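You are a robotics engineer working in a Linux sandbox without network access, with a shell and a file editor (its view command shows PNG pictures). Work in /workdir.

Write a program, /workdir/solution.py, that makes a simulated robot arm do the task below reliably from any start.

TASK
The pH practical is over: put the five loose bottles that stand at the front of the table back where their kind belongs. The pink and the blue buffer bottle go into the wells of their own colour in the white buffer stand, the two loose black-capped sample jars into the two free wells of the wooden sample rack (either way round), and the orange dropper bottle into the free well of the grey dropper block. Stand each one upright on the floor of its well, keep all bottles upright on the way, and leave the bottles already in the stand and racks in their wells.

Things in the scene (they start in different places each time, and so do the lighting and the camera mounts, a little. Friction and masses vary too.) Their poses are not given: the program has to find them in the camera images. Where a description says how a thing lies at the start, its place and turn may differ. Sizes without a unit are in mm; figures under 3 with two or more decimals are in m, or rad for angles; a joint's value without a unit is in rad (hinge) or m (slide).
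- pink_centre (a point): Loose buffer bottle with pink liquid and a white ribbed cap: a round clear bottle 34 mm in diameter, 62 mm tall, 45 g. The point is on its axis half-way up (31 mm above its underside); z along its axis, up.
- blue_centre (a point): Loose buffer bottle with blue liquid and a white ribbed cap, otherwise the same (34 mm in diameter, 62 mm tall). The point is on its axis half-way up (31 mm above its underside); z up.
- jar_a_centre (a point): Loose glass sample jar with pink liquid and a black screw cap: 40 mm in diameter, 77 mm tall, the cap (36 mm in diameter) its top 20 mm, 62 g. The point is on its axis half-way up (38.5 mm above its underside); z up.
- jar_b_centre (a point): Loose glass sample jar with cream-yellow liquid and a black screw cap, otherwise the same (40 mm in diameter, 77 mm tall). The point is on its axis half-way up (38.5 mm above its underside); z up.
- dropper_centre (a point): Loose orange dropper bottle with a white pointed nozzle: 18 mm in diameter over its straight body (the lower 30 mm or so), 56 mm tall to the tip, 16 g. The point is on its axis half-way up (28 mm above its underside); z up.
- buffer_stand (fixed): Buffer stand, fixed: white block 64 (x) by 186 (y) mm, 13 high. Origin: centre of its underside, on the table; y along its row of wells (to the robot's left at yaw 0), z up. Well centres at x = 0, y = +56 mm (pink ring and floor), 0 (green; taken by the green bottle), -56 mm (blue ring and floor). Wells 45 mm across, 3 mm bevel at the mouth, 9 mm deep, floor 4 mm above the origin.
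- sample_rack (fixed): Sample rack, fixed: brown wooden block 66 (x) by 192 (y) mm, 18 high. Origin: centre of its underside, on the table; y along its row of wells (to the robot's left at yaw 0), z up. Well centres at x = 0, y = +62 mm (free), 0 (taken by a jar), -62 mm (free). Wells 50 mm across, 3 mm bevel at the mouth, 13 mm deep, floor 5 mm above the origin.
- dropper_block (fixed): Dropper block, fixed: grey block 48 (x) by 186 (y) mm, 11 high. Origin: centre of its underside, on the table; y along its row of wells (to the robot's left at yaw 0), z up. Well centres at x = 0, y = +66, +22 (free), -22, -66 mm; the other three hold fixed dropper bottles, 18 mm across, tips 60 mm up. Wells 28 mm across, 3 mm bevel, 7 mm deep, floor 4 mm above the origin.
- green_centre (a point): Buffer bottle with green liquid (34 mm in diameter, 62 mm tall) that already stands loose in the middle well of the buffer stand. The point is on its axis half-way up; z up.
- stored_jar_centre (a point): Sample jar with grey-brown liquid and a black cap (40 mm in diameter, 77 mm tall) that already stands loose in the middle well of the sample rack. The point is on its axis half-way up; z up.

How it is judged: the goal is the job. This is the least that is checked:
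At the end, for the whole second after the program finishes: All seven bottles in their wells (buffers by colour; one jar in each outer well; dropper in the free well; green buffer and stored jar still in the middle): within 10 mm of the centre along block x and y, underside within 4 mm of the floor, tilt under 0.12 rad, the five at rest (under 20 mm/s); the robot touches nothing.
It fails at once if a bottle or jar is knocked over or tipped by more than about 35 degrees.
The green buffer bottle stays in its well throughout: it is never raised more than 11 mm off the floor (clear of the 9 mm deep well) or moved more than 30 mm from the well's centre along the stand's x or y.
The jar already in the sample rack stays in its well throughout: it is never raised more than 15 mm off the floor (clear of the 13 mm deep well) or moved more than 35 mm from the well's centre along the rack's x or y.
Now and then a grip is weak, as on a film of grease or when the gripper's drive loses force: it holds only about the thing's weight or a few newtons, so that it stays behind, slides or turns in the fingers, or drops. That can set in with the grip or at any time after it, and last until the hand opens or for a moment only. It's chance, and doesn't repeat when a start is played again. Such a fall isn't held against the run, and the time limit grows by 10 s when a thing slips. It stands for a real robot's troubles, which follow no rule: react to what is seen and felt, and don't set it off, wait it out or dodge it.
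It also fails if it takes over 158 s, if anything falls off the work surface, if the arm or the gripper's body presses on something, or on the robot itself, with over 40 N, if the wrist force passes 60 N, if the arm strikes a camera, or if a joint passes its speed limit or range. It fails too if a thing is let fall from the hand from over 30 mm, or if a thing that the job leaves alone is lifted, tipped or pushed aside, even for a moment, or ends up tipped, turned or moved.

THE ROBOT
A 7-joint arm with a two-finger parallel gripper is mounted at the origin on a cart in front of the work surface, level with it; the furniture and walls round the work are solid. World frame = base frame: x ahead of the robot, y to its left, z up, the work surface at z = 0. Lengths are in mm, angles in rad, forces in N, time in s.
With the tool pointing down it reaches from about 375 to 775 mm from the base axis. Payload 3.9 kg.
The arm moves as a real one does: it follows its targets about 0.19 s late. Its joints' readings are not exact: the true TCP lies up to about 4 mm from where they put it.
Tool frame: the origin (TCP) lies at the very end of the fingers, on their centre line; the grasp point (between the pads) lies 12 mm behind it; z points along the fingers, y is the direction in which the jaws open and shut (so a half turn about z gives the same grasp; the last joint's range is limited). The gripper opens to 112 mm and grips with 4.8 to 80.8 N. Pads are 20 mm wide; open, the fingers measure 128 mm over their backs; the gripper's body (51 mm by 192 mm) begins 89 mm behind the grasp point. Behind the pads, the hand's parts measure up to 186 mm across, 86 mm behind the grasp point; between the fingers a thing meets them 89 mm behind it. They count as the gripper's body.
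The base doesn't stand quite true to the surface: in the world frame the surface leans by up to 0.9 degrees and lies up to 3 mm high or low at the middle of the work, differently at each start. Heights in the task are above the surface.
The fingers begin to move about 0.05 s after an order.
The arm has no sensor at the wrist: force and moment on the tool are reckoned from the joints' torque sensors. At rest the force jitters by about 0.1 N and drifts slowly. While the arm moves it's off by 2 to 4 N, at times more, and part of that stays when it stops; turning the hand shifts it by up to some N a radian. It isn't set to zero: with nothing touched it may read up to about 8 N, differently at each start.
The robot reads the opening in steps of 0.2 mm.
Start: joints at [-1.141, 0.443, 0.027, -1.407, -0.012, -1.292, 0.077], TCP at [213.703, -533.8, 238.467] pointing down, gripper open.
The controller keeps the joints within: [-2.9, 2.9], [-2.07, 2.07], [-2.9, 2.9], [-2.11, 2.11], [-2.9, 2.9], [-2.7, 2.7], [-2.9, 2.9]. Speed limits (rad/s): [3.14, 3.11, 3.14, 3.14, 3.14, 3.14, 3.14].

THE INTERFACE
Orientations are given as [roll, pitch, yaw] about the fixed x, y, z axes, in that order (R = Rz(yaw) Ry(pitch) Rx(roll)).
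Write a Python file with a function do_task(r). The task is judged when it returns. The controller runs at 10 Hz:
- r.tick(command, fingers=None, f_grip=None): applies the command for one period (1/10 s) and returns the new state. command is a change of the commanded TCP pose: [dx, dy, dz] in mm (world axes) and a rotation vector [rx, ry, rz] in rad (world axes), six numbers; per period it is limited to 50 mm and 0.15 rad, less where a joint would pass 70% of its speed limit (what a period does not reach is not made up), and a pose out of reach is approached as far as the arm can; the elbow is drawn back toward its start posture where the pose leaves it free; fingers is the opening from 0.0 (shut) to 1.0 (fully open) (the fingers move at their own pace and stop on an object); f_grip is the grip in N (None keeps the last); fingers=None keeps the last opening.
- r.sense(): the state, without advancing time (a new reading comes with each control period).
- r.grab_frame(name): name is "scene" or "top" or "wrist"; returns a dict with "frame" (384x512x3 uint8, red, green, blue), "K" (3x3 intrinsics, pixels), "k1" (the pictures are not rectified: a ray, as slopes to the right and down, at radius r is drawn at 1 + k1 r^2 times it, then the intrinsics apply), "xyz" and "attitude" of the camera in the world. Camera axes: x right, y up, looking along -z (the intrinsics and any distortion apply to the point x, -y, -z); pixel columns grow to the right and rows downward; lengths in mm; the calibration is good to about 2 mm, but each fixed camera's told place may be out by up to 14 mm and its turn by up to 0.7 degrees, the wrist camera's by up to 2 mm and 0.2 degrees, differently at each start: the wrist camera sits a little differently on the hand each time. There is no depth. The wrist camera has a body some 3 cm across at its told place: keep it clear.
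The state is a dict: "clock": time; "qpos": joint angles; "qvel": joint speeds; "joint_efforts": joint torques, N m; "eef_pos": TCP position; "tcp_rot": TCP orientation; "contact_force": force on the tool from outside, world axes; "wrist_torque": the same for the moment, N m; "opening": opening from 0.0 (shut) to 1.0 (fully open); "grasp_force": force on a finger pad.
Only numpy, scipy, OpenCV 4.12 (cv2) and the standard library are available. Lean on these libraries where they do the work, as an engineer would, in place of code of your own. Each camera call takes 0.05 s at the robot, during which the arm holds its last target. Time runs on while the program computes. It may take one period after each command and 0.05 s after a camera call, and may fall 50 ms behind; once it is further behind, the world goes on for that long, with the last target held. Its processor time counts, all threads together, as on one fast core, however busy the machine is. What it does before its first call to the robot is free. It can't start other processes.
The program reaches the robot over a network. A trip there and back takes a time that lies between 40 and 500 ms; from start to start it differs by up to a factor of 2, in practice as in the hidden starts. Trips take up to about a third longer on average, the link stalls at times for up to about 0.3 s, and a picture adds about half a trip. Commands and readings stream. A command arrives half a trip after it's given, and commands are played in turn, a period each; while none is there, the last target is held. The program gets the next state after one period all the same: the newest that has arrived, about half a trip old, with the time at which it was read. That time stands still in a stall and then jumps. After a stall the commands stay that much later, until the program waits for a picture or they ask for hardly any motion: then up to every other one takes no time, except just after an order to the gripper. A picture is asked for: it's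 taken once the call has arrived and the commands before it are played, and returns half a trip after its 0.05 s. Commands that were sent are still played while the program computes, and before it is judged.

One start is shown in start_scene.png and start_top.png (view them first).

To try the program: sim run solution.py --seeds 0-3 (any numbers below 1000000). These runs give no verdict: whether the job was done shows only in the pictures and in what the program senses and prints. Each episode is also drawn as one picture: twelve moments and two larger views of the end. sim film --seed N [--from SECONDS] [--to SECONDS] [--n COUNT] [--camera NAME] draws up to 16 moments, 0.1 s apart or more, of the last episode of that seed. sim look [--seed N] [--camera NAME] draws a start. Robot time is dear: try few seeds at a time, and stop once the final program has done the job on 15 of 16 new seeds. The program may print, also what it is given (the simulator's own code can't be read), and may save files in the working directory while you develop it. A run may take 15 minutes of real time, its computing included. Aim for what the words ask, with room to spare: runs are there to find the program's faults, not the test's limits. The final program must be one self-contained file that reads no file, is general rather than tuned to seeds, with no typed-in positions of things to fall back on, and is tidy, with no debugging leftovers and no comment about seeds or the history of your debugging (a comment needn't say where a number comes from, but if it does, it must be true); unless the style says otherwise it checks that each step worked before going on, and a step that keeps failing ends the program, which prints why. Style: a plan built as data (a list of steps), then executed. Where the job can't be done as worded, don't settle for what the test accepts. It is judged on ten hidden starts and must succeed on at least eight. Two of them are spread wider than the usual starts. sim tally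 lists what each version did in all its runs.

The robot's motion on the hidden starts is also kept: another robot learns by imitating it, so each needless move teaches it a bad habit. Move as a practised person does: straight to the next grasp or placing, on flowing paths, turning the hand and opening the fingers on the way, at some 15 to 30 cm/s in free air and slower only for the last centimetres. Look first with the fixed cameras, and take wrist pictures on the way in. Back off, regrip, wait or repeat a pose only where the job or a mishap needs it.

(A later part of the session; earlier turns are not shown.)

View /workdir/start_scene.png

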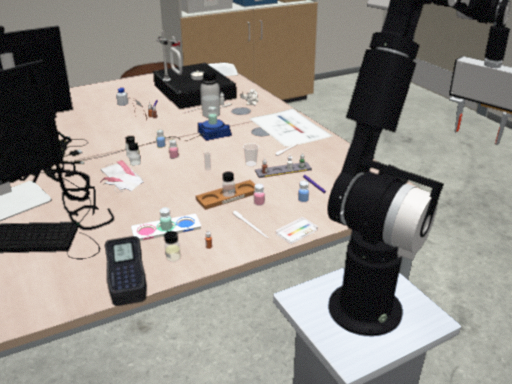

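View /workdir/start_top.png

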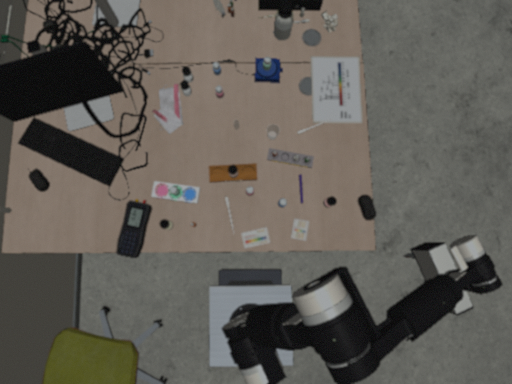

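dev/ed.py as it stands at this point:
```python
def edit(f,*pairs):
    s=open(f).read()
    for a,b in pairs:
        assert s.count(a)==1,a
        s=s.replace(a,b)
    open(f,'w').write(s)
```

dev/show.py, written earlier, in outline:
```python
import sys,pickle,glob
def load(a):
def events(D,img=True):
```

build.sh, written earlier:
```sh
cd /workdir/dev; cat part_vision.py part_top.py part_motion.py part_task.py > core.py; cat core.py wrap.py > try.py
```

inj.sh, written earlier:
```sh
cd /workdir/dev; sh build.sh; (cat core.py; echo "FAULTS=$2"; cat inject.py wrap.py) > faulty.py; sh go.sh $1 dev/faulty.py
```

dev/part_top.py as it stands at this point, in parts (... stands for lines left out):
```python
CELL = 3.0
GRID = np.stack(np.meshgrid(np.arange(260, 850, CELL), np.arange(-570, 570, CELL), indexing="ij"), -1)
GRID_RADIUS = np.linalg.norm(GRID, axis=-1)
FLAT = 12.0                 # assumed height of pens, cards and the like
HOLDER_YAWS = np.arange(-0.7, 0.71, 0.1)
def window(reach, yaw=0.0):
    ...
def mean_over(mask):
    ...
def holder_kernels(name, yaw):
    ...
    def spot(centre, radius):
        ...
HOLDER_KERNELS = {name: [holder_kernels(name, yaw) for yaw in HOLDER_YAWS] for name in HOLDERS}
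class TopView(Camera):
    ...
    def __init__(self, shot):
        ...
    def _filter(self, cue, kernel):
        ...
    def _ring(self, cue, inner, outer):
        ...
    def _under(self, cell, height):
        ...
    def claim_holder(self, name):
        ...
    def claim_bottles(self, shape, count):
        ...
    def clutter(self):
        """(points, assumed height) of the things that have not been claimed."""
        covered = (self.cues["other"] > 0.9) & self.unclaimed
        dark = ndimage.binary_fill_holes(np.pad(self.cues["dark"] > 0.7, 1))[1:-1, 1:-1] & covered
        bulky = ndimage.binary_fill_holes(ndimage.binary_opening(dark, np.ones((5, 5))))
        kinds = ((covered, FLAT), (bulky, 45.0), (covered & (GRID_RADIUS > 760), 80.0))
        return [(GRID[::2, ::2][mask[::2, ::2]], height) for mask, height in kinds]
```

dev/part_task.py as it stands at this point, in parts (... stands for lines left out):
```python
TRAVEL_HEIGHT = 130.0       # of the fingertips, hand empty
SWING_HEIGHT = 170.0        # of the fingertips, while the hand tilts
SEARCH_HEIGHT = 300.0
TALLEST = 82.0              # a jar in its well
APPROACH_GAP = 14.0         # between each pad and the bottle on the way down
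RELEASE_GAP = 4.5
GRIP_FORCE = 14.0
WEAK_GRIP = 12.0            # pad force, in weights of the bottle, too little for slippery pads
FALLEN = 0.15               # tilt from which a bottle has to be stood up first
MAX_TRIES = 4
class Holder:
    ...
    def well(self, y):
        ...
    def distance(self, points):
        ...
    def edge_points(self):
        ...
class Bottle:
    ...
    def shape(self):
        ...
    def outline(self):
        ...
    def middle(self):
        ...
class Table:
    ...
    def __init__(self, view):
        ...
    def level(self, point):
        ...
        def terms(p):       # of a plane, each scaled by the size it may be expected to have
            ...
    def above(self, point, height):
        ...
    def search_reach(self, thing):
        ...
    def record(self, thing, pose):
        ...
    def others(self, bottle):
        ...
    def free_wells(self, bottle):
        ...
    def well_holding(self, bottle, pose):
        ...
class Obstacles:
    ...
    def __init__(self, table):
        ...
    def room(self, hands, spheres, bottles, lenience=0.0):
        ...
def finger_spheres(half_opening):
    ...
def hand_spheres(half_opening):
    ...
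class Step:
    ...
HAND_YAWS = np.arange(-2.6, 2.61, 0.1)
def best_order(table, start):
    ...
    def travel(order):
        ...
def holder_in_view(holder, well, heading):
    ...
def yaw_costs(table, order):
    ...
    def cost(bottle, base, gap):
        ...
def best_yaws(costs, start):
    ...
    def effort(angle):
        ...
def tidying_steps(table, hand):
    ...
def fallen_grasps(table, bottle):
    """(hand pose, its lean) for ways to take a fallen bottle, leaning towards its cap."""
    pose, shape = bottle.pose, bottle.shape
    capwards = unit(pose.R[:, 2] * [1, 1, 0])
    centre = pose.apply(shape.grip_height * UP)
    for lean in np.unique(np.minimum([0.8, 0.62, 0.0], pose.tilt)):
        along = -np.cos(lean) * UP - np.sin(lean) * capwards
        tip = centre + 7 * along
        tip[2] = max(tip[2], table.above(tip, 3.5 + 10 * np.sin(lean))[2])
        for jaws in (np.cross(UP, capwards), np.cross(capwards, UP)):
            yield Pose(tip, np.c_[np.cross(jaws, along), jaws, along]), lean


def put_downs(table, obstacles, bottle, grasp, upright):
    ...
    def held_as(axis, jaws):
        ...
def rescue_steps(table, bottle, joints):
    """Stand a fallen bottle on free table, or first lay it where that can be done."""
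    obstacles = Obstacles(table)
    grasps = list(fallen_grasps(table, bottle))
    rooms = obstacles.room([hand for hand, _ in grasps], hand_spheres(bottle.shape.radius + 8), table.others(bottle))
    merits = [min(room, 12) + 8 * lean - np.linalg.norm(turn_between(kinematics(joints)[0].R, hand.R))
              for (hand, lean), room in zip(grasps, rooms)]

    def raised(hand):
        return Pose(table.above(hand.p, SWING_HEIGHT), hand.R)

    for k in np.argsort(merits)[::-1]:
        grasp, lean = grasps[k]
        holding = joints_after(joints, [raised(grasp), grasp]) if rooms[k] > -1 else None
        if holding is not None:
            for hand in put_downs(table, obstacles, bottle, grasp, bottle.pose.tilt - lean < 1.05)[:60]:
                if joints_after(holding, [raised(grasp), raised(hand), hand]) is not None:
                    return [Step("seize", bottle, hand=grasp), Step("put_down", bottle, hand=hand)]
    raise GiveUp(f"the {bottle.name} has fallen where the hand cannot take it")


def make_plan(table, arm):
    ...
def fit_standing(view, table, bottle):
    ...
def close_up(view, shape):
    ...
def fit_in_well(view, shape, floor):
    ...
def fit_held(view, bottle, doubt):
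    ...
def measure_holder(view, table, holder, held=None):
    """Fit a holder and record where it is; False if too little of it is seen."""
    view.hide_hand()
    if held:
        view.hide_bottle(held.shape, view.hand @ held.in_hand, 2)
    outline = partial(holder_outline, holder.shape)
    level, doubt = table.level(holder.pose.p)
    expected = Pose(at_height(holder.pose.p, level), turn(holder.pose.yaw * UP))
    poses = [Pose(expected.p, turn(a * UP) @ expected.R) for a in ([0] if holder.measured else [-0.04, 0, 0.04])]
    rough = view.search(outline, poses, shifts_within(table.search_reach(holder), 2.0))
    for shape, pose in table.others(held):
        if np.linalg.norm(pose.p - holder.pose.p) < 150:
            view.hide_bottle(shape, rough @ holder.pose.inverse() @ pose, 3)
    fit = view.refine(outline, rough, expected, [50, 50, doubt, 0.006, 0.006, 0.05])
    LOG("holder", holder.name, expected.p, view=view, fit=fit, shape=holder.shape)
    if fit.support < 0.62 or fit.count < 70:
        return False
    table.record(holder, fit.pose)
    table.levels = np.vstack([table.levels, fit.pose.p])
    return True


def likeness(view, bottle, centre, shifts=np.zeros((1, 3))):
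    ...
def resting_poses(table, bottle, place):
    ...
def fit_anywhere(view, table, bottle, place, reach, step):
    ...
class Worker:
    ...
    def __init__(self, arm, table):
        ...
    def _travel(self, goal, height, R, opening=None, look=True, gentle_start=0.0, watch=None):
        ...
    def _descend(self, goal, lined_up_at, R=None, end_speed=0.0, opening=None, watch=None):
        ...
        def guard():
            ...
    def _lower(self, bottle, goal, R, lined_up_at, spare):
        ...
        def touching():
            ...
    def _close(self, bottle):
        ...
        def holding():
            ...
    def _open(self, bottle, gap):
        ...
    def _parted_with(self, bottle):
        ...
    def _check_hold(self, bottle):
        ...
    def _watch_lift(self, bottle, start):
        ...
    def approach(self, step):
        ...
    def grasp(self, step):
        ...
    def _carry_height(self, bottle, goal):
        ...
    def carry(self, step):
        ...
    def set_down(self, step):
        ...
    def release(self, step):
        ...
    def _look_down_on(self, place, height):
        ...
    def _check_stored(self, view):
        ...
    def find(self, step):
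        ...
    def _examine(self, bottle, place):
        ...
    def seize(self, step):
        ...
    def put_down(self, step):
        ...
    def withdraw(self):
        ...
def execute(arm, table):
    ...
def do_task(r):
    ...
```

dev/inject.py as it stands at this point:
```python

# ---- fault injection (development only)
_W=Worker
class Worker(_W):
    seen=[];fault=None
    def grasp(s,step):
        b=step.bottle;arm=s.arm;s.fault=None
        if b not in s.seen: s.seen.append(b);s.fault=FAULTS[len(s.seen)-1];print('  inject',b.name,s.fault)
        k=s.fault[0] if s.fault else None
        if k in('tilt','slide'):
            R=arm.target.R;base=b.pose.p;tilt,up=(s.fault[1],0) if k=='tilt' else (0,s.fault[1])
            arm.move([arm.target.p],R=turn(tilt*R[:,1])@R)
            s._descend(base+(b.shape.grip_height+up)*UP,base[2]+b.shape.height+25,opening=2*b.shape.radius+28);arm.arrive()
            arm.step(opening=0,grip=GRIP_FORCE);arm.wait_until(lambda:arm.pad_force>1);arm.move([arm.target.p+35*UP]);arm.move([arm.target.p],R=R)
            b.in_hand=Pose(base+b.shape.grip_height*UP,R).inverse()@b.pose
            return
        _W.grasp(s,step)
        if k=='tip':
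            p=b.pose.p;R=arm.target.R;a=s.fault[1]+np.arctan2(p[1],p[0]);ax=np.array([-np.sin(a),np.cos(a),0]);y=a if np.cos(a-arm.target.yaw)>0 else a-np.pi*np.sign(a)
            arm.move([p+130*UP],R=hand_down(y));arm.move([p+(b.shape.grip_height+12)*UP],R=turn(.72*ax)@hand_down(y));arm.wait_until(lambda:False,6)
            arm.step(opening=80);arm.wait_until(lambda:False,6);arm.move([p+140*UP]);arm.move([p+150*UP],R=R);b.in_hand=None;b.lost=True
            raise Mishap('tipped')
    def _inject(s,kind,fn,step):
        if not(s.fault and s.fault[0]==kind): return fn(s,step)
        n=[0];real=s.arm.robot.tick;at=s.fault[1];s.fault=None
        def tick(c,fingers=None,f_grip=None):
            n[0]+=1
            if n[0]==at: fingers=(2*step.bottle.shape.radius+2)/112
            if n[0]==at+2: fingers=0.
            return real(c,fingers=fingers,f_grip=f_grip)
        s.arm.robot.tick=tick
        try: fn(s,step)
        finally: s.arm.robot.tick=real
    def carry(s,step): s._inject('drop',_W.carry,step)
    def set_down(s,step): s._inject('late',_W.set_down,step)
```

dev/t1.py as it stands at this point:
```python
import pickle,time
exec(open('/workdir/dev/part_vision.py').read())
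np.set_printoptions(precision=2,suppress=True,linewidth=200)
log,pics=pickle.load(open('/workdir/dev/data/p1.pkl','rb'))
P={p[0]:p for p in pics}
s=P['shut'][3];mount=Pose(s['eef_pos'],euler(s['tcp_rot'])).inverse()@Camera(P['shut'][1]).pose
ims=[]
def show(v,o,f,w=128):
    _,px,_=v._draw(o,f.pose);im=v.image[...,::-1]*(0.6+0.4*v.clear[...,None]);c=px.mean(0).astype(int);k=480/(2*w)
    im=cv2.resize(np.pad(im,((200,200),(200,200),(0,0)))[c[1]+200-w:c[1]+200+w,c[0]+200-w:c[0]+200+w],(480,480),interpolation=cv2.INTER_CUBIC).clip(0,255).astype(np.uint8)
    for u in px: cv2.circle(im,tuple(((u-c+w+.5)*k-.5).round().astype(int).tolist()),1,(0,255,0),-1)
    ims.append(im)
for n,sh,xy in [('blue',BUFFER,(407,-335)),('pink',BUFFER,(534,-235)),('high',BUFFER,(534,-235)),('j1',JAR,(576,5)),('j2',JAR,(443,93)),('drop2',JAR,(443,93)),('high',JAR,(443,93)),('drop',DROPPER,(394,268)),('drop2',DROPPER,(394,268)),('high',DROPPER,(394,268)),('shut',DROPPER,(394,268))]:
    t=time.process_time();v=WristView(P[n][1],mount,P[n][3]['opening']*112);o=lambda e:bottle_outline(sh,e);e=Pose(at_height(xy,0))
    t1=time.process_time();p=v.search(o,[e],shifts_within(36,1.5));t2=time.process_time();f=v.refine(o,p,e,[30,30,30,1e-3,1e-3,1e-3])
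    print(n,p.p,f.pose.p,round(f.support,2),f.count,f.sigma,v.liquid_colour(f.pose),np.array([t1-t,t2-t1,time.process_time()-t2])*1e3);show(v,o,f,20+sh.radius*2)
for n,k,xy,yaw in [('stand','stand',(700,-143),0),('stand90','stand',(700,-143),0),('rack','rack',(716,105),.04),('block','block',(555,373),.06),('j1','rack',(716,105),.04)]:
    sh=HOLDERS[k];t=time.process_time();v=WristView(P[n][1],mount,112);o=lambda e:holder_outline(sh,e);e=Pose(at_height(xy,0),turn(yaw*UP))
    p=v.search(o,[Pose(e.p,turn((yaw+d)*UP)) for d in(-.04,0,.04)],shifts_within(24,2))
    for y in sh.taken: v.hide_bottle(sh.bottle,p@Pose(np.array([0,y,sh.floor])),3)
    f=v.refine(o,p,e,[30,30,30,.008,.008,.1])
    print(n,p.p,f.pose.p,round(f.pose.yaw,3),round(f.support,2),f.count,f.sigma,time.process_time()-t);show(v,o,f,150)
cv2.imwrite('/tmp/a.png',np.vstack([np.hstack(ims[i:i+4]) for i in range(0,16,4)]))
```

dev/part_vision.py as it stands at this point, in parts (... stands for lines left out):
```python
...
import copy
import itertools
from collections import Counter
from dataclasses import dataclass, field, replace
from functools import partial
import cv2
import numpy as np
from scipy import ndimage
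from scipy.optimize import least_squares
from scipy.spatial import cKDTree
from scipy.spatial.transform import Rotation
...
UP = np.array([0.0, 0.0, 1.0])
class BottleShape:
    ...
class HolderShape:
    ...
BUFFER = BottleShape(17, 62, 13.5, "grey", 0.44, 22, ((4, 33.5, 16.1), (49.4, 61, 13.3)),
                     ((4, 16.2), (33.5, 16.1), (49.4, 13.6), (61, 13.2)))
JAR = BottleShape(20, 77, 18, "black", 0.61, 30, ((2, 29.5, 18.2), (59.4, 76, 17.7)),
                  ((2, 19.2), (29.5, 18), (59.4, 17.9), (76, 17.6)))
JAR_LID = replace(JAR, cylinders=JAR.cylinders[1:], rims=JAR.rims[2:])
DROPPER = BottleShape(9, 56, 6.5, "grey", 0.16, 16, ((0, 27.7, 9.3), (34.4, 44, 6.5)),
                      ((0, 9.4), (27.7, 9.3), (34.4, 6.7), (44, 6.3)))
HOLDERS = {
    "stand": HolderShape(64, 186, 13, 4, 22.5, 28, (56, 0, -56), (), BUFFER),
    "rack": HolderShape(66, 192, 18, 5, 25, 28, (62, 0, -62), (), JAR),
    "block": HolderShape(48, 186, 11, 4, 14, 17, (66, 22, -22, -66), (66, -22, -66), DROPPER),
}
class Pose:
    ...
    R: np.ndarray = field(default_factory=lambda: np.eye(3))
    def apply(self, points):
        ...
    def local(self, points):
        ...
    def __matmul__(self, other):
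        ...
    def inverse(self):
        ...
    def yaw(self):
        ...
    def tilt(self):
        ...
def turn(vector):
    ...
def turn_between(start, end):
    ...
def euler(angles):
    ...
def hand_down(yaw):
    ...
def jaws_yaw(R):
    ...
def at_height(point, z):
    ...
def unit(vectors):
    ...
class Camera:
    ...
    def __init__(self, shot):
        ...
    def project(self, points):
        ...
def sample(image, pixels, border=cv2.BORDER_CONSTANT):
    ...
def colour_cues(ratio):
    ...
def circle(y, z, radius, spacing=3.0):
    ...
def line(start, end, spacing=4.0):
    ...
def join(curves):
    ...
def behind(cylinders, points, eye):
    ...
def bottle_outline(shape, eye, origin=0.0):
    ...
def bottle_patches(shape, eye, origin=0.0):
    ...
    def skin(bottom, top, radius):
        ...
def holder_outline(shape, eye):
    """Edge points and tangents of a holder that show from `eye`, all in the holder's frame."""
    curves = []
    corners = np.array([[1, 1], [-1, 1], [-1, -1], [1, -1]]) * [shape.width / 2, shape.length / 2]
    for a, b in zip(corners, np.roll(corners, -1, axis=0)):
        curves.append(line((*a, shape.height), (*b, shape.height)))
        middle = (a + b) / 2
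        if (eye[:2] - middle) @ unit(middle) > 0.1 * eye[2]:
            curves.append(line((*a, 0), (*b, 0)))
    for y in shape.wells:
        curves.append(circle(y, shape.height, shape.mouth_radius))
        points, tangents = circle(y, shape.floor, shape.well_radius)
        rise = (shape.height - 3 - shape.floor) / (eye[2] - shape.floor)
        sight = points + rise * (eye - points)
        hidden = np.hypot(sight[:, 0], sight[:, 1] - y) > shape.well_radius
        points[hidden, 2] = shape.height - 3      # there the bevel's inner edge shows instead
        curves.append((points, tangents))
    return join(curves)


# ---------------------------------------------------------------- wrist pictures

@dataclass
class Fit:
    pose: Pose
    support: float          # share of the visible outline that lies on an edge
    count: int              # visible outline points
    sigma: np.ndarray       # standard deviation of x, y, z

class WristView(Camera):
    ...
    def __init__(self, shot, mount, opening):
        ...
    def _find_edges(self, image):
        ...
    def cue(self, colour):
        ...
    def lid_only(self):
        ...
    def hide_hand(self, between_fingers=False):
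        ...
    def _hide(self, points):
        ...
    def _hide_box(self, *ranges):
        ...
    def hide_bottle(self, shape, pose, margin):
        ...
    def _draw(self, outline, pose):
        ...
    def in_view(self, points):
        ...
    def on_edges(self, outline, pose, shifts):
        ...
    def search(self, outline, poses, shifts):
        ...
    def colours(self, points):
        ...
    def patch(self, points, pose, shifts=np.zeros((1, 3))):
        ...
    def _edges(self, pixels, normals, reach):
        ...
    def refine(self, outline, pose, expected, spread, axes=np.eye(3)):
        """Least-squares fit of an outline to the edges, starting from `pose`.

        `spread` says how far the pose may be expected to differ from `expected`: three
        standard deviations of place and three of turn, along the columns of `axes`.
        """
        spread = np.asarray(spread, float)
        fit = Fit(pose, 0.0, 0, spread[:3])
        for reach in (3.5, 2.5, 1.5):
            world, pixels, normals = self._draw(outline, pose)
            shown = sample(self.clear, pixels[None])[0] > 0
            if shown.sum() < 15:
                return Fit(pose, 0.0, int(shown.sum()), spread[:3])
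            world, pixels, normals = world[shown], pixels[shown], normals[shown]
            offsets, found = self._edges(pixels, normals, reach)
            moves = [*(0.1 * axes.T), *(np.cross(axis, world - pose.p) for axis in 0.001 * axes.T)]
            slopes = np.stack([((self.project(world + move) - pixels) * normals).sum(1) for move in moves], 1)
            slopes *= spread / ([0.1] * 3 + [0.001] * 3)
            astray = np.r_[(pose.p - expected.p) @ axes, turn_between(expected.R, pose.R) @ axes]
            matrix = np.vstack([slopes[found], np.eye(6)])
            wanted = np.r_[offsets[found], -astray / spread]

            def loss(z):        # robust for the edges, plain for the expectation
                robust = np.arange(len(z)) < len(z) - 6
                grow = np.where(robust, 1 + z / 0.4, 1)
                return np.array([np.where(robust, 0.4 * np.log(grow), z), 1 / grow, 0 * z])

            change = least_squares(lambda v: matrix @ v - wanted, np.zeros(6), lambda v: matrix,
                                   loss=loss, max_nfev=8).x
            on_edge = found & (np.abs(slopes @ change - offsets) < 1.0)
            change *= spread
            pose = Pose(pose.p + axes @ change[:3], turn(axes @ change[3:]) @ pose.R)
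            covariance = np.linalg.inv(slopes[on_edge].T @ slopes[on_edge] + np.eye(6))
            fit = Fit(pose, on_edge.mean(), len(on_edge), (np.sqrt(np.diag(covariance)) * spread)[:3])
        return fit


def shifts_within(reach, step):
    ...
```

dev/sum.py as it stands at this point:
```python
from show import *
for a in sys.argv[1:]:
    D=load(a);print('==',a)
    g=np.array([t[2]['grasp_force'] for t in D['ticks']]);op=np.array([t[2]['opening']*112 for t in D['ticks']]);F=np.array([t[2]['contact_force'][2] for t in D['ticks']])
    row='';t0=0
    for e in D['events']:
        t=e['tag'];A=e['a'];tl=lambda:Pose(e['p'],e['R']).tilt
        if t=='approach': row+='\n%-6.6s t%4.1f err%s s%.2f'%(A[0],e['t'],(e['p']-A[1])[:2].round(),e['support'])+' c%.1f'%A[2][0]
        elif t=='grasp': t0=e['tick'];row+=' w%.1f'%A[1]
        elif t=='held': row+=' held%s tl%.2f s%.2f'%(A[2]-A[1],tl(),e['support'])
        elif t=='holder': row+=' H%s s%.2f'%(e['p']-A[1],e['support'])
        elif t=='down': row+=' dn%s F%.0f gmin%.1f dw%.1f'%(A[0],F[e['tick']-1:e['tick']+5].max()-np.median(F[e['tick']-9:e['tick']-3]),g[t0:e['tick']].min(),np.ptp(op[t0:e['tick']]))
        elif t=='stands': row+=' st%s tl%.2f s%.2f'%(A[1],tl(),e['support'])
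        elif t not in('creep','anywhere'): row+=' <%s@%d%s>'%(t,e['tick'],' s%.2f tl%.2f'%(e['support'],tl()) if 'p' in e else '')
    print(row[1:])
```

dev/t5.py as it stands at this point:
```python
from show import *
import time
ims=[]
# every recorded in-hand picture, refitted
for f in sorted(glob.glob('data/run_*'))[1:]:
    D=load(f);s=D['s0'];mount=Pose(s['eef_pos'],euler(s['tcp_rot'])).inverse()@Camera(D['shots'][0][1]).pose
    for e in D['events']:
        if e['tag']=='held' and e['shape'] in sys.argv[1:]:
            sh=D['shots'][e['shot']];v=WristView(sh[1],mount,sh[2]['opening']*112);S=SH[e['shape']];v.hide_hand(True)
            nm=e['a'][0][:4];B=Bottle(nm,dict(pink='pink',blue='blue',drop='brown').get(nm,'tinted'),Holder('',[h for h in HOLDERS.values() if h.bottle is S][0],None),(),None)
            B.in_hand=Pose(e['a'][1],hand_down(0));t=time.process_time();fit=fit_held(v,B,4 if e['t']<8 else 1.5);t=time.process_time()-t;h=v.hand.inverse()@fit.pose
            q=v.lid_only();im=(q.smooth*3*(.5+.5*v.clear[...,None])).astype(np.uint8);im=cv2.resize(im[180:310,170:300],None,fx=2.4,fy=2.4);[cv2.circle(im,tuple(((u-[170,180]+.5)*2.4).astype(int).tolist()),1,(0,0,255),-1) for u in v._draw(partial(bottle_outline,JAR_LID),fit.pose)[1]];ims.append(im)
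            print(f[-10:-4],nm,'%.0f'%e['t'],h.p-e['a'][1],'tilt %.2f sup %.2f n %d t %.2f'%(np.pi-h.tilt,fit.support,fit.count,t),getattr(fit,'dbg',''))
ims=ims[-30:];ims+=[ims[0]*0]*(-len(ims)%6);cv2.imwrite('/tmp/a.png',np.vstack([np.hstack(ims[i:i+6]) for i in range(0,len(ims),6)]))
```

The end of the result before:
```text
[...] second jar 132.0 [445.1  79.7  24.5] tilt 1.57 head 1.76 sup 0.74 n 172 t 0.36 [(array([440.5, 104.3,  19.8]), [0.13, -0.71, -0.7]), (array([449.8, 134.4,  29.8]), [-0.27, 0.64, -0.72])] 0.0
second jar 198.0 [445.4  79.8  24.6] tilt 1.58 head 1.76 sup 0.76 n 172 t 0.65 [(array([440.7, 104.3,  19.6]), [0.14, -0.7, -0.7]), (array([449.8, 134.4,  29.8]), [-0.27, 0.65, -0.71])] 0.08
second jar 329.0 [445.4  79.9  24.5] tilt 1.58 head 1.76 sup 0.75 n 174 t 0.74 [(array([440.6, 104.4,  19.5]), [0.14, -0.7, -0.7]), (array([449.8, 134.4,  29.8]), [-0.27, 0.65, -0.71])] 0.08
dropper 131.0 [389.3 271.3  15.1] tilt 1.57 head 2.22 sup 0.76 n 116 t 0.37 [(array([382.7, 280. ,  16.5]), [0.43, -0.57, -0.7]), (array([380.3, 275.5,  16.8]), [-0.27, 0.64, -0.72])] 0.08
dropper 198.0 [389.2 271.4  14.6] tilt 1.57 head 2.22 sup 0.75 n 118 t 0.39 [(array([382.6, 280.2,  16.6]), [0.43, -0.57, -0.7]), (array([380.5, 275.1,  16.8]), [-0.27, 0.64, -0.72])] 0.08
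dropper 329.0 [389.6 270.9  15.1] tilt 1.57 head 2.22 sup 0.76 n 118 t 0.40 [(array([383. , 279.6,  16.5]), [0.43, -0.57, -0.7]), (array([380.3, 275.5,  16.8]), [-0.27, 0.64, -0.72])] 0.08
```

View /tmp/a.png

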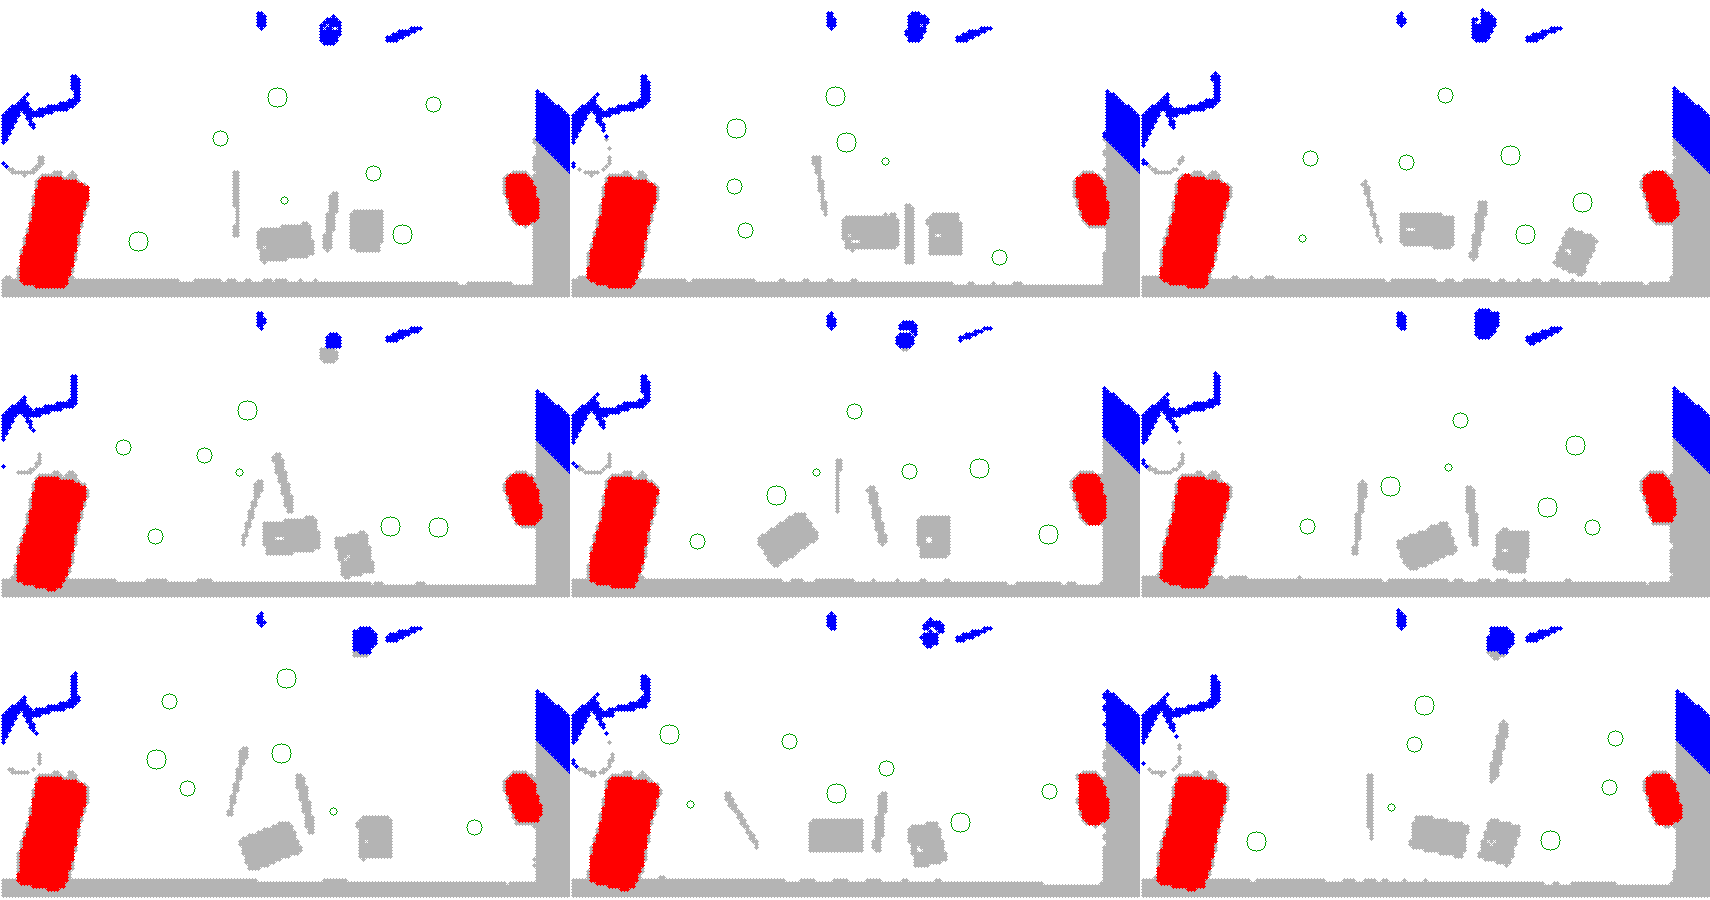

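```bash
cd /workdir/dev; python3 - <<'E'
from ed import edit
edit('part_top.py',
("        bulky = ndimage.binary_fill_holes(ndimage.binary_opening(dark, np.ones((5, 5))))\n",
 "        wider_than_a_lid = ndimage.binary_erosion(dark, np.ones((13, 13)))\n        bulky = ndimage.binary_dilation(wider_than_a_lid, np.ones((3, 3)), iterations=12, mask=dark)\n"))
edit('part_task.py',
("    for lean in np.unique(np.minimum([0.8, 0.62, 0.0], pose.tilt)):\n","    for lean, depth in itertools.product(np.unique(np.minimum([0.8, 0.62, 0.0], pose.tilt)), (7, 1)):\n"),
("centre + 7 * along","centre + depth * along"),
("min(room, 12) + 8 * lean - np","min(room, 8) + 8 * lean - 0.2 * hand.p[2] - np"))
edit('inject.py',("            if n[0]==at+2: fingers=0.\n","            if n[0]==at+2: fingers=0.\n"))
E
sh inj.sh 4,7 "[('drop',4),None,('drop',13),('drop',9),None]"
```

```text
seed 4: ran (30.46 s, 1.95 s of it while the program computed)
  {'wrist_N': 11.42, 'joint_speed': 0.27}
      inject first jar ('drop', 4)
    carry (first jar): it slipped out of the fingers
      inject dropper None
      inject second jar ('drop', 13)
    carry (second jar): it slipped out of the fingers
    Stopped: the second jar has fallen where the hand cannot take it.
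== /workdir/dev/data/run_1799220995028421.pkl
first  t 2.3 err[ 16. -11.] s0.90 c0.7 w38.4
first  t 5.5 err[-4.  3.] s0.87 c0.6 w37.9 held[-0.3 -1.5  0.3] tl0.00 s1.00 H[ 0.5 10.   0.7] s0.90 dn[ 0.7 -0.8  2.1] F11 gmin14.0 dw0.0 st[ 0.3 -0.5  0.6] tl0.00 s1.00
droppe t12.9 err[-1.  0.] s0.98 c0.6 w17.8 held[ 0.4 -2.  -1.4] tl0.00 s0.91 H[-5.1  2.9  1.7] s0.98 dn[ 0.6 -0.5 -1.5] F7 gmin14.0 dw0.0 st[ 0.7 -1.  -0.2] tl0.01 s0.99
second t20.4 err[-4. -2.] s0.87 c0.6 w37.2 <stored@227 s0.95 tl0.01> <far@227> <stored@237 s0.86 tl0.01> <far@237 s0.74 tl1.57> <near@250 s0.71 tl1.58>
seed 7: ran (14.55 s, 0.59 s of it while the program computed)
  {'wrist_N': 5.14, 'joint_speed': 0.23}
      inject second jar ('drop', 4)
    carry (second jar): it slipped out of the fingers
    carry (second jar): the rack is not seen where it was expected
    carry (second jar): the rack is not seen where it was expected
    Stopped: carry (second jar): the rack is not seen where it was expected; this step has failed 4 times.
== /workdir/dev/data/run_1799220982172989.pkl
second t 2.3 err[5. 2.] s0.76 c0.8 w37.2
second t 5.0 err[-2.  1.] s0.85 c0.7 w37.2 held[-0.8 -2.8  1.5] tl0.01 s1.00 H[-1.7 -0.6  2.5] s0.59 held[-0.1 -0.1  0.3] tl0.00 s1.00 H[-0.7  0.4  0.8] s0.60 held[ 0.1 -0.1 -0.2] tl0.01 s0.96 H[-1.5 -0.4 -0.2] s0.60 held[-0.1 -0.1  0.2] tl0.00 s1.00 H[-0.7  0.4  0.9] s0.61 held[ 0.2 -0.1 -0.5] tl0.01 s0.91 H[-1.5 -0.3 -0.2] s0.61 held[-0.1 -0.1  0.2] tl0.01 s0.92 H[-0.7  0.4  0.8] s0.60
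2 run
```

```bash
cd /workdir/dev; python3 show.py data/run_1799220982172989.pkl >/dev/null; cp /tmp/a.png /tmp/b.png; python3 show.py data/run_1799220995028421.pkl | tail -3; python3 -c "
import cv2,numpy as np
a=cv2.imread('/tmp/a.png');b=cv2.imread('/tmp/b.png');cv2.imwrite('/tmp/a.png',np.vstack([a[-620:],cv2.resize(b[:310,1024:],None,fx=3,fy=3,interpolation=cv2.INTER_CUBIC)]))"
```

View /tmp/a.png

```text
 26.6  237 far second jar | fit [389.8 219.3  23.4] tilt 1.572 sup 0.74 n 173 [0.4 0.2 1.2]
 28.7  250 anywhere [1.39] [1.6]
 28.7  250 near second jar | fit [387.7 221.3  21.3] tilt 1.575 sup 0.71 n 158 [0.1 0.2 0.7]
```

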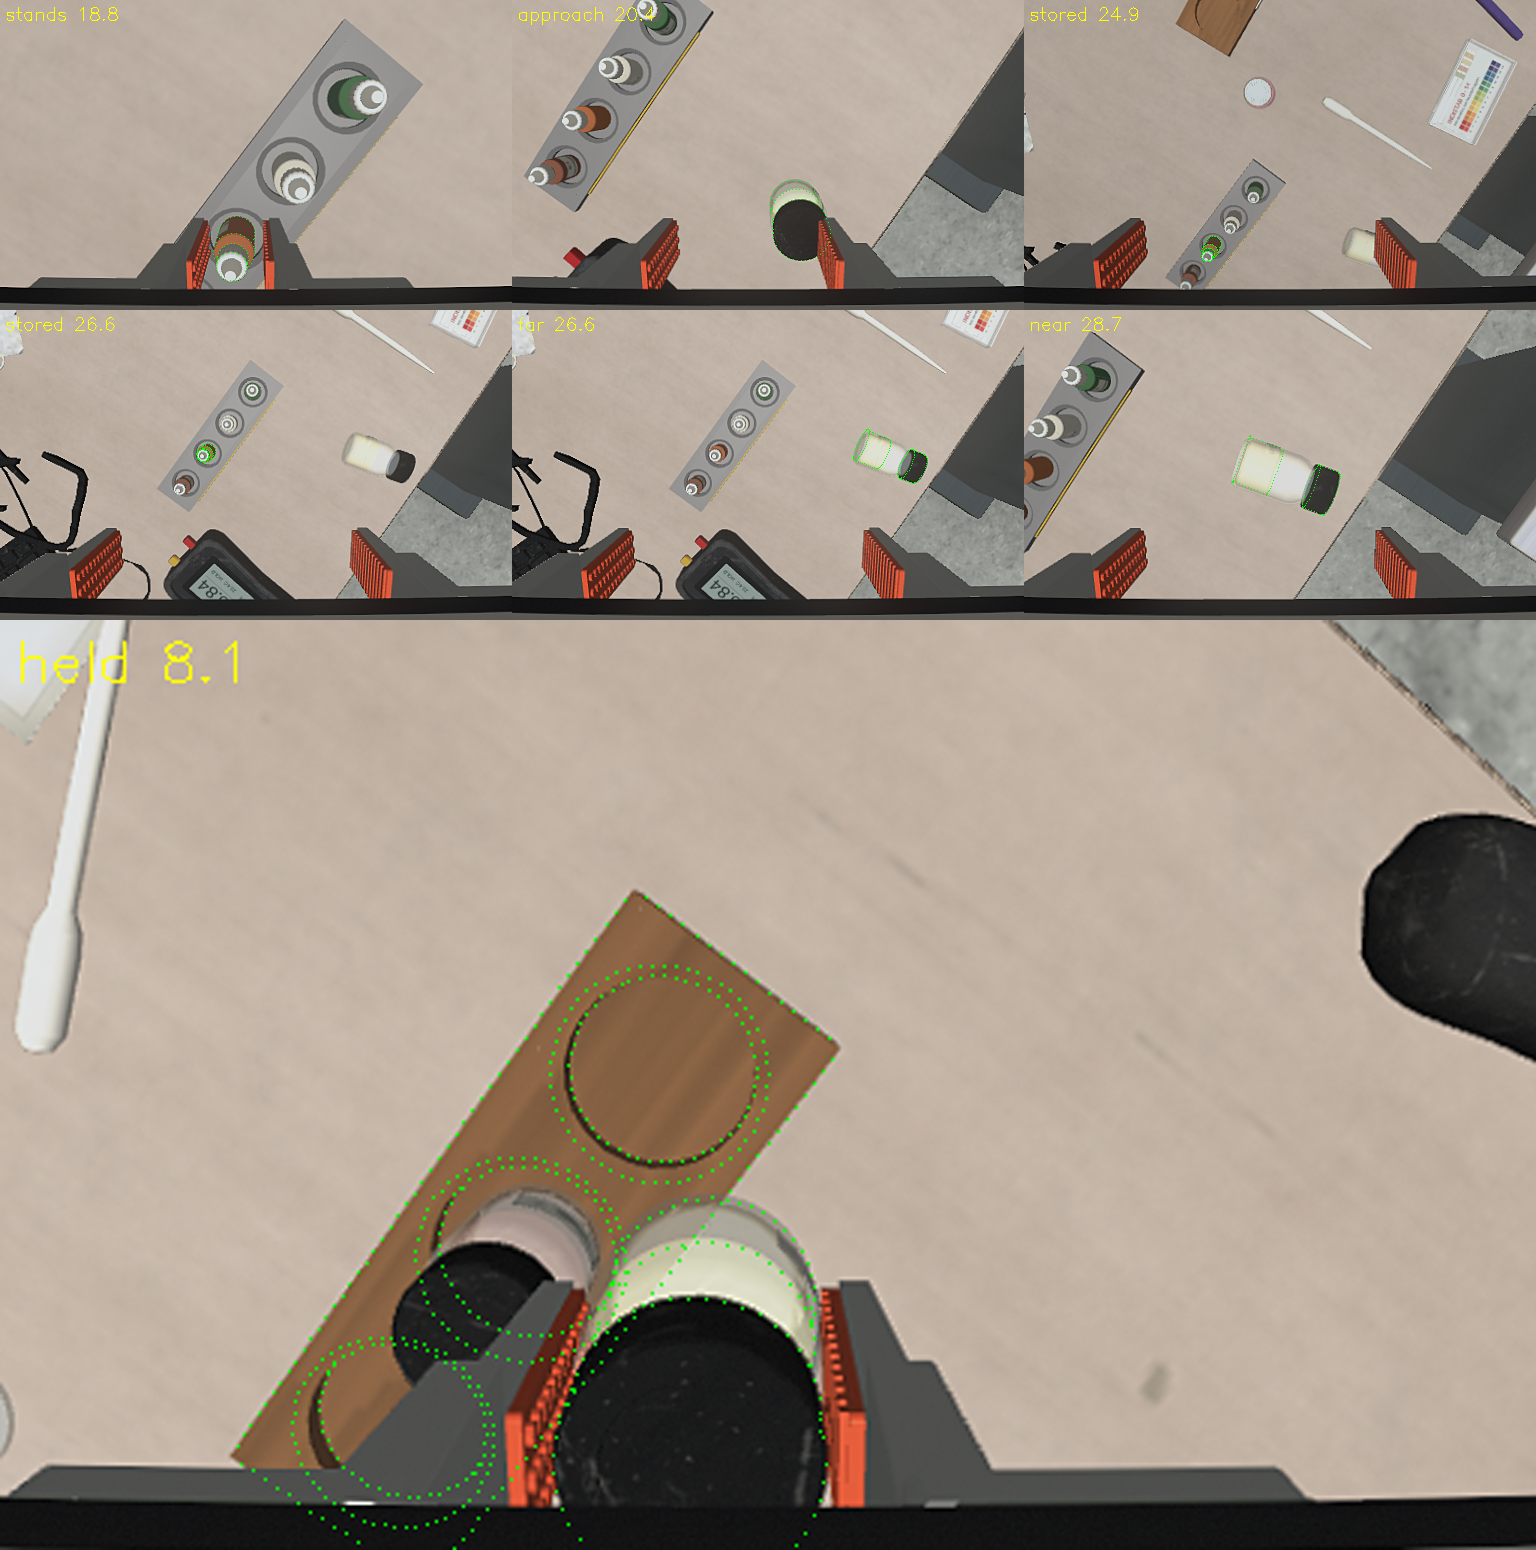

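```bash
cd /workdir/dev; python3 - <<'E'
from ed import edit
edit('part_vision.py',
('''    support: float          # share of the visible outline that lies on an edge
    count: int              # visible outline points
    sigma: np.ndarray       # standard deviation of x, y, z
''','''    points: np.ndarray      # the outline's points that are in view, in its own frame
    on_edge: np.ndarray     # whether each lies on an edge
    sigma: np.ndarray       # standard deviation of x, y, z

    @property
    def count(self):
        return len(self.points)

    @property
    def support(self):
        return self.on_edge.sum() / max(self.count, 1)
'''),
("        fit = Fit(pose, 0.0, 0, spread[:3])\n",""),
("return Fit(pose, 0.0, int(shown.sum()), spread[:3])","return Fit(pose, np.empty((0, 3)), np.empty(0, bool), spread[:3])"),
("            change *= spread\n","            points, change = pose.local(world), change * spread\n"),
("""            covariance = np.linalg.inv(slopes[on_edge].T @ slopes[on_edge] + np.eye(6))
            fit = Fit(pose, on_edge.mean(), len(on_edge), (np.sqrt(np.diag(covariance)) * spread)[:3])
        return fit
""","""        covariance = np.linalg.inv(slopes[on_edge].T @ slopes[on_edge] + np.eye(6))
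        return Fit(pose, points, on_edge, (np.sqrt(np.diag(covariance)) * spread)[:3])
"""))
edit('part_task.py',
("""    if fit.support < 0.62 or fit.count < 70:
        return False
""","""    # In some lights the wells' bevels do not show, in others the block's sides: either will do.
    sides = (np.abs(fit.points[:, :2]) > [holder.shape.width / 2 - 0.5, holder.shape.length / 2 - 0.5]).any(1)
    supports = [fit.on_edge[part].sum() / (part.sum() + 5) for part in (sides, ~sides)]
    LOG("parts", np.array(supports) * 100, fit.sigma)
    if max(supports) < 0.62 or fit.support < 0.35 or fit.sigma[:2].max() > 0.8:
        return False
"""))
edit('sum.py',("elif t not in(","elif t=='parts': row+='(%d/%d)'%tuple(A[0])\n        elif t not in("))
E
sh build.sh; cat > t6.py <<'E'
from show import *
import show
# all recorded holder pictures, refitted from the true and from shifted guesses
def L(tag,*a,**k):
    if tag=='parts': last[:]=a
show.LOG=L;last=[];rows=[];bad=[]
for f in sorted(glob.glob('data/run_*'))[1:]:
    D=load(f);s=D['s0'];mount=Pose(s['eef_pos'],euler(s['tcp_rot'])).inverse()@Camera(D['shots'][0][1]).pose
    T0=Table(TopView(D['shots'][1][1]))
    for k,e in enumerate(D['events']):
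        if e['tag']=='holder' and D['events'][k-1]['tag']=='held':
            sh=D['shots'][e['shot']];v=WristView(sh[1],mount,sh[2]['opening']*112);h0=D['events'][k-1]
            for off in([0,0,0],[14,-12,0],[-14,12,0],[-12,-14,0],[45,0,0],[0,45,0]):
                T=copy.deepcopy(T0);H=[h for h in T.holders if h.name==e['shape']][0];T.record(H,Pose(e['p']+off,H.pose.R));H.measured=False
                B=[b for b in T.bottles if b.holder is H][-1];B.in_hand=v.hand.inverse()@Pose(h0['p']);ok=measure_holder(v,T,H,B);err=np.linalg.norm((H.pose.p-e['p'])[:2])
                if off==[0,0,0]: rows.append((max(last[0]),f[-10:-4],e['shape'],last[0],last[1],ok,round(err,1)))
                elif ok and err>2.5 or not ok and max(off)<40: bad.append((f[-10:-4],e['shape'],off,last[0],last[1],ok,round(err,1)))
print(len(rows));[print(*r[1:]) for r in sorted(rows,key=lambda r:r[0])[:8]];print('bad');[print(*b) for b in bad]
E
OMP_NUM_THREADS=1 python3 t6.py; cat > t7.py <<'E'
from show import *
D=load('data/run_1799220995028421.pkl');e=D['events'][-1];T=Table(TopView(D['shots'][1][1]));b=T.bottles[3];b.pose=Pose(e['p'],e['R']);q=D['ticks'][-1][2]['qpos']
T.levels=np.array([x['p'] for x in D['events'] if x['tag']=='holder'])
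O=Obstacles(T);G=list(fallen_grasps(T,b));R=O.room([g for g,_ in G],hand_spheres(28),T.others(b))
np.set_printoptions(precision=2);print(q,[x.pose.p for x in T.bottles])
for (g,l),r in zip(G,R):
    j=joints_after(q,[Pose(at_height(g.p,170),g.R),g]);print(g.p,l,round(jaws_yaw(g.R),2),round(r,1),j,len(put_downs(T,O,b,g,b.pose.tilt-l<1.05)))
E
python3 t7.py
```

```text
74
967671 rack [52.3 26.7] [0.2 0.5 2.7] False 0.0
860332 rack [79.8 57.9] [0.1 0.1 0.5] True 0.1
095245 rack [80.2 83.6] [0.1 0.1 0.4] True 0.2
226377 block [85.2 83.6] [0.1 0.1 0.5] True 0.0
541220 rack [90.  84.8] [0.1 0.1 0.5] True 0.0
541220 stand [73.4 90.5] [0.1 0.2 0.8] True 0.0
053833 rack [91.3 87.5] [0.1 0.1 0.4] True 0.0
877107 rack [88.9 91.3] [0.1 0.1 0.4] True 0.0
bad
086842 stand [0, 45, 0] [67.3 87.3] [0.2 0.7 1.7] True 56.2
086842 stand [0, 45, 0] [64.4 74. ] [0.1 0.1 0.6] True 56.2
086842 rack [0, 45, 0] [61.  77.3] [0.2 0.7 1.8] True 62.1
086842 rack [0, 45, 0] [58.6 73.9] [0.1 0.1 0.7] True 62.0
086842 block [0, 45, 0] [72.3 90.4] [0.1 0.2 0.7] True 44.1
967671 stand [0, 45, 0] [67.4 78.7] [0.1 0.1 0.7] True 56.0
967671 rack [14, -12, 0] [50.8 26.7] [0.2 0.5 2.7] False 18.4
967671 rack [-14, 12, 0] [52.3 25. ] [0.2 0.6 3. ] False 18.4
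967671 rack [-12, -14, 0] [48.4 22.2] [0.2 0.6 3.2] False 18.4
877107 stand [0, 45, 0] [61.2 65.1] [0.1 0.1 0.6] True 56.4
877107 rack [0, 45, 0] [62.6 62.4] [0.1 0.1 0.5] True 62.2
877107 rack [0, 45, 0] [52.  78.8] [0.2 0.4 1.3] True 62.5
877107 block [0, 45, 0] [70.  84.3] [0.1 0.1 0.5] True 44.1
541220 block [0, 45, 0] [73.3 85.3] [0.1 0.2 1. ] True 44.1
541220 stand [0, 45, 0] [68.3 70.7] [0.1 0.1 0.5] True 56.1
541220 rack [0, 45, 0] [68.6 60.7] [0.1 0.1 0.5] True 62.1
541220 rack [0, 45, 0] [50.7 78. ] [0.2 0.4 1.4] True 62.4
473701 stand [0, 45, 0] [64.6 80.8] [0.2 0.5 1.2] True 56.1
473701 stand [0, 45, 0] [69.  69.5] [0.1 0.1 0.5] True 56.1
473701 block [0, 45, 0] [75.  95.7] [0.1 0.2 0.8] True 44.2
473701 rack [0, 45, 0] [62.8 51.9] [0.1 0.2 0.9] True 62.4
226377 rack [0, 45, 0] [63.3 68.6] [0.2 0.7 1.7] True 62.0
226377 block [0, 45, 0] [71.2 79.8] [0.1 0.2 0.9] True 43.6
226377 stand [0, 45, 0] [67.  65.7] [0.1 0.1 0.5] True 56.1
226377 stand [0, 45, 0] [64.3 72.5] [0.2 0.4 1.1] True 55.9
860332 stand [0, 45, 0] [61.2 72.1] [0.1 0.1 0.6] True 56.2
860332 rack [0, 45, 0] [76. 63.] [0.1 0.2 0.6] True 61.9
860332 block [0, 45, 0] [46.1 74. ] [0.1 0.2 0.7] True 43.8
860332 stand [0, 45, 0] [63.4 61.3] [0.1 0.1 0.5] True 55.9
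620032 stand [0, 45, 0] [62.5 77.9] [0.2 0.5 1.2] True 55.9
620032 stand [0, 45, 0] [70.4 71. ] [0.1 0.1 0.5] True 56.1
620032 block [0, 45, 0] [78.3 95.2] [0.1 0.2 0.7] True 44.3
620032 rack [0, 45, 0] [63.9 51.3] [0.1 0.2 0.9] True 62.4
095245 stand [0, 45, 0] [69.8 72.2] [0.2 0.2 0.7] True 56.3
095245 rack [0, 45, 0] [72.1 27.9] [0.3 0.2 1. ] True 71.5
095245 block [0, 45, 0] [53.7 74.6] [0.1 0.1 0.7] True 43.9
015991 stand [0, 45, 0] [67.3 80.2] [0.2 0.7 1.5] True 55.5
015991 rack [0, 45, 0] [51.4 84.3] [0.2 0.4 1.5] True 61.6
015991 block [0, 45, 0] [72.2 82.4] [0.1 0.1 0.5] True 44.1
854958 stand [0, 45, 0] [68.  64.2] [0.1 0.1 0.5] True 56.1
854958 block [0, 45, 0] [46.5 78.5] [0.1 0.1 0.5] True 44.0
854958 stand [0, 45, 0] [67.7 61.7] [0.1 0.1 0.5] True 56.0
854958 rack [0, 45, 0] [64.4 46. ] [0.2 0.2 0.9] True 62.9
294920 stand [0, 45, 0] [76.1 94. ] [0.1 0.1 0.6] True 56.1
294920 stand [0, 45, 0] [71.4 56.1] [0.2 0.5 1.1] True 62.0
294920 rack [0, 45, 0] [69.8 73.6] [0.1 0.1 0.7] True 62.2
294920 block [0, 45, 0] [60.7 76.5] [0.1 0.1 0.6] True 43.9
294920 block [0, 45, 0] [51.6 69.5] [0.1 0.1 0.8] True 43.9
294920 block [0, 45, 0] [53.6 74.4] [0.1 0.1 0.6] True 43.9
053833 stand [0, 45, 0] [74.6 89.3] [0.1 0.1 0.6] True 56.2
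053833 stand [0, 45, 0] [63.8 68.3] [0.2 0.4 1.2] True 56.2
053833 rack [0, 45, 0] [62.5 59.1] [0.1 0.1 0.6] True 62.1
053833 rack [0, 45, 0] [67.3 60.3] [0.1 0.1 0.6] True 62.0
053833 block [0, 45, 0] [78.3 96.5] [0.1 0.1 0.6] True 44.1
053833 block [0, 45, 0] [76.9 94.6] [0.2 0.1 0.9] True 44.1
028421 block [0, 45, 0] [74.6 87.7] [0.2 0.2 1.2] True 43.9
[ 0.72  0.26 -0.04 -1.94  0.01 -0.95  1.67] [array([ 620.22, -288.07,    4.  ]), array([633.95,  20.89,   5.  ]), array([ 366.26, -226.9 ,    0.  ]), array([387.72, 221.3 ,  21.29]), array([555.7 , 132.41,   0.  ]), array([ 489.77, -168.57,    0.  ]), array([435.1 ,   6.12,   0.  ])]
[358.32 215.35  14.17] 0.0 0.2 70.1 None 48
[358.32 215.35  14.17] 0.0 -2.94 70.1 None 48
[358.32 215.35  20.17] 0.0 0.2 70.7 None 48
[358.32 215.35  20.17] 0.0 -2.94 70.7 None 48
[362.31 216.16  15.47] 0.62 0.2 57.8 None 184
[362.31 216.16  15.47] 0.62 -2.94 57.8 None 249
[358.89 215.46  20.35] 0.62 0.2 58.8 None 219
[358.89 215.46  20.35] 0.62 -2.94 58.8 None 252
[363.24 216.35  16.29] 0.8 0.2 49.2 None 323
[363.24 216.35  16.29] 0.8 -2.94 49.2 None 330
[359.02 215.49  20.47] 0.8 0.2 49.1 None 332
[359.02 215.49  20.47] 0.8 -2.94 49.1 None 335
```

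```bash
cd /workdir/dev; cat >> t7.py <<'E'
import show
print(np.linalg.svd(kinematics(q)[1])[1])
show.JOINT_LIMITS=JOINT_LIMITS+3
for g,_ in G[:2]:
    print(joints_after(q,[Pose(at_height(g.p,170),g.R)]),joints_after(q,[Pose(at_height(g.p,170),g.R),g]))
for r in(375,390,405,420,440):
    print(r,[joints_after(np.array([0,.44,0,-1.41,0,-1.29,0]),[Pose(np.array([r,0,z]),hand_down(0))])[3].round(2) for z in(15,30,60,130,300)])
E
python3 t7.py | tail -8
```

```text
[942.59 782.71 441.57 351.66 156.85 122.57]
[ 0.54  0.18  0.11 -1.97 -0.02 -0.99  0.46] [ 0.56  0.45  0.09 -2.13 -0.07 -0.56  0.5 ]
[ 0.96  0.29 -0.39 -1.87  0.13 -1.    3.45] [ 0.86  0.54 -0.29 -2.03  0.27 -0.6   3.33]
375 [np.float64(-2.21), np.float64(-2.2), np.float64(-2.17), np.float64(-2.1), np.float64(-1.81)]
390 [np.float64(-2.17), np.float64(-2.16), np.float64(-2.13), np.float64(-2.06), np.float64(-1.77)]
405 [np.float64(-2.13), np.float64(-2.12), np.float64(-2.1), np.float64(-2.02), np.float64(-1.74)]
420 [np.float64(-2.09), np.float64(-2.08), np.float64(-2.06), np.float64(-1.99), np.float64(-1.71)]
440 [np.float64(-2.04), np.float64(-2.03), np.float64(-2.01), np.float64(-1.93), np.float64(-1.66)]
```

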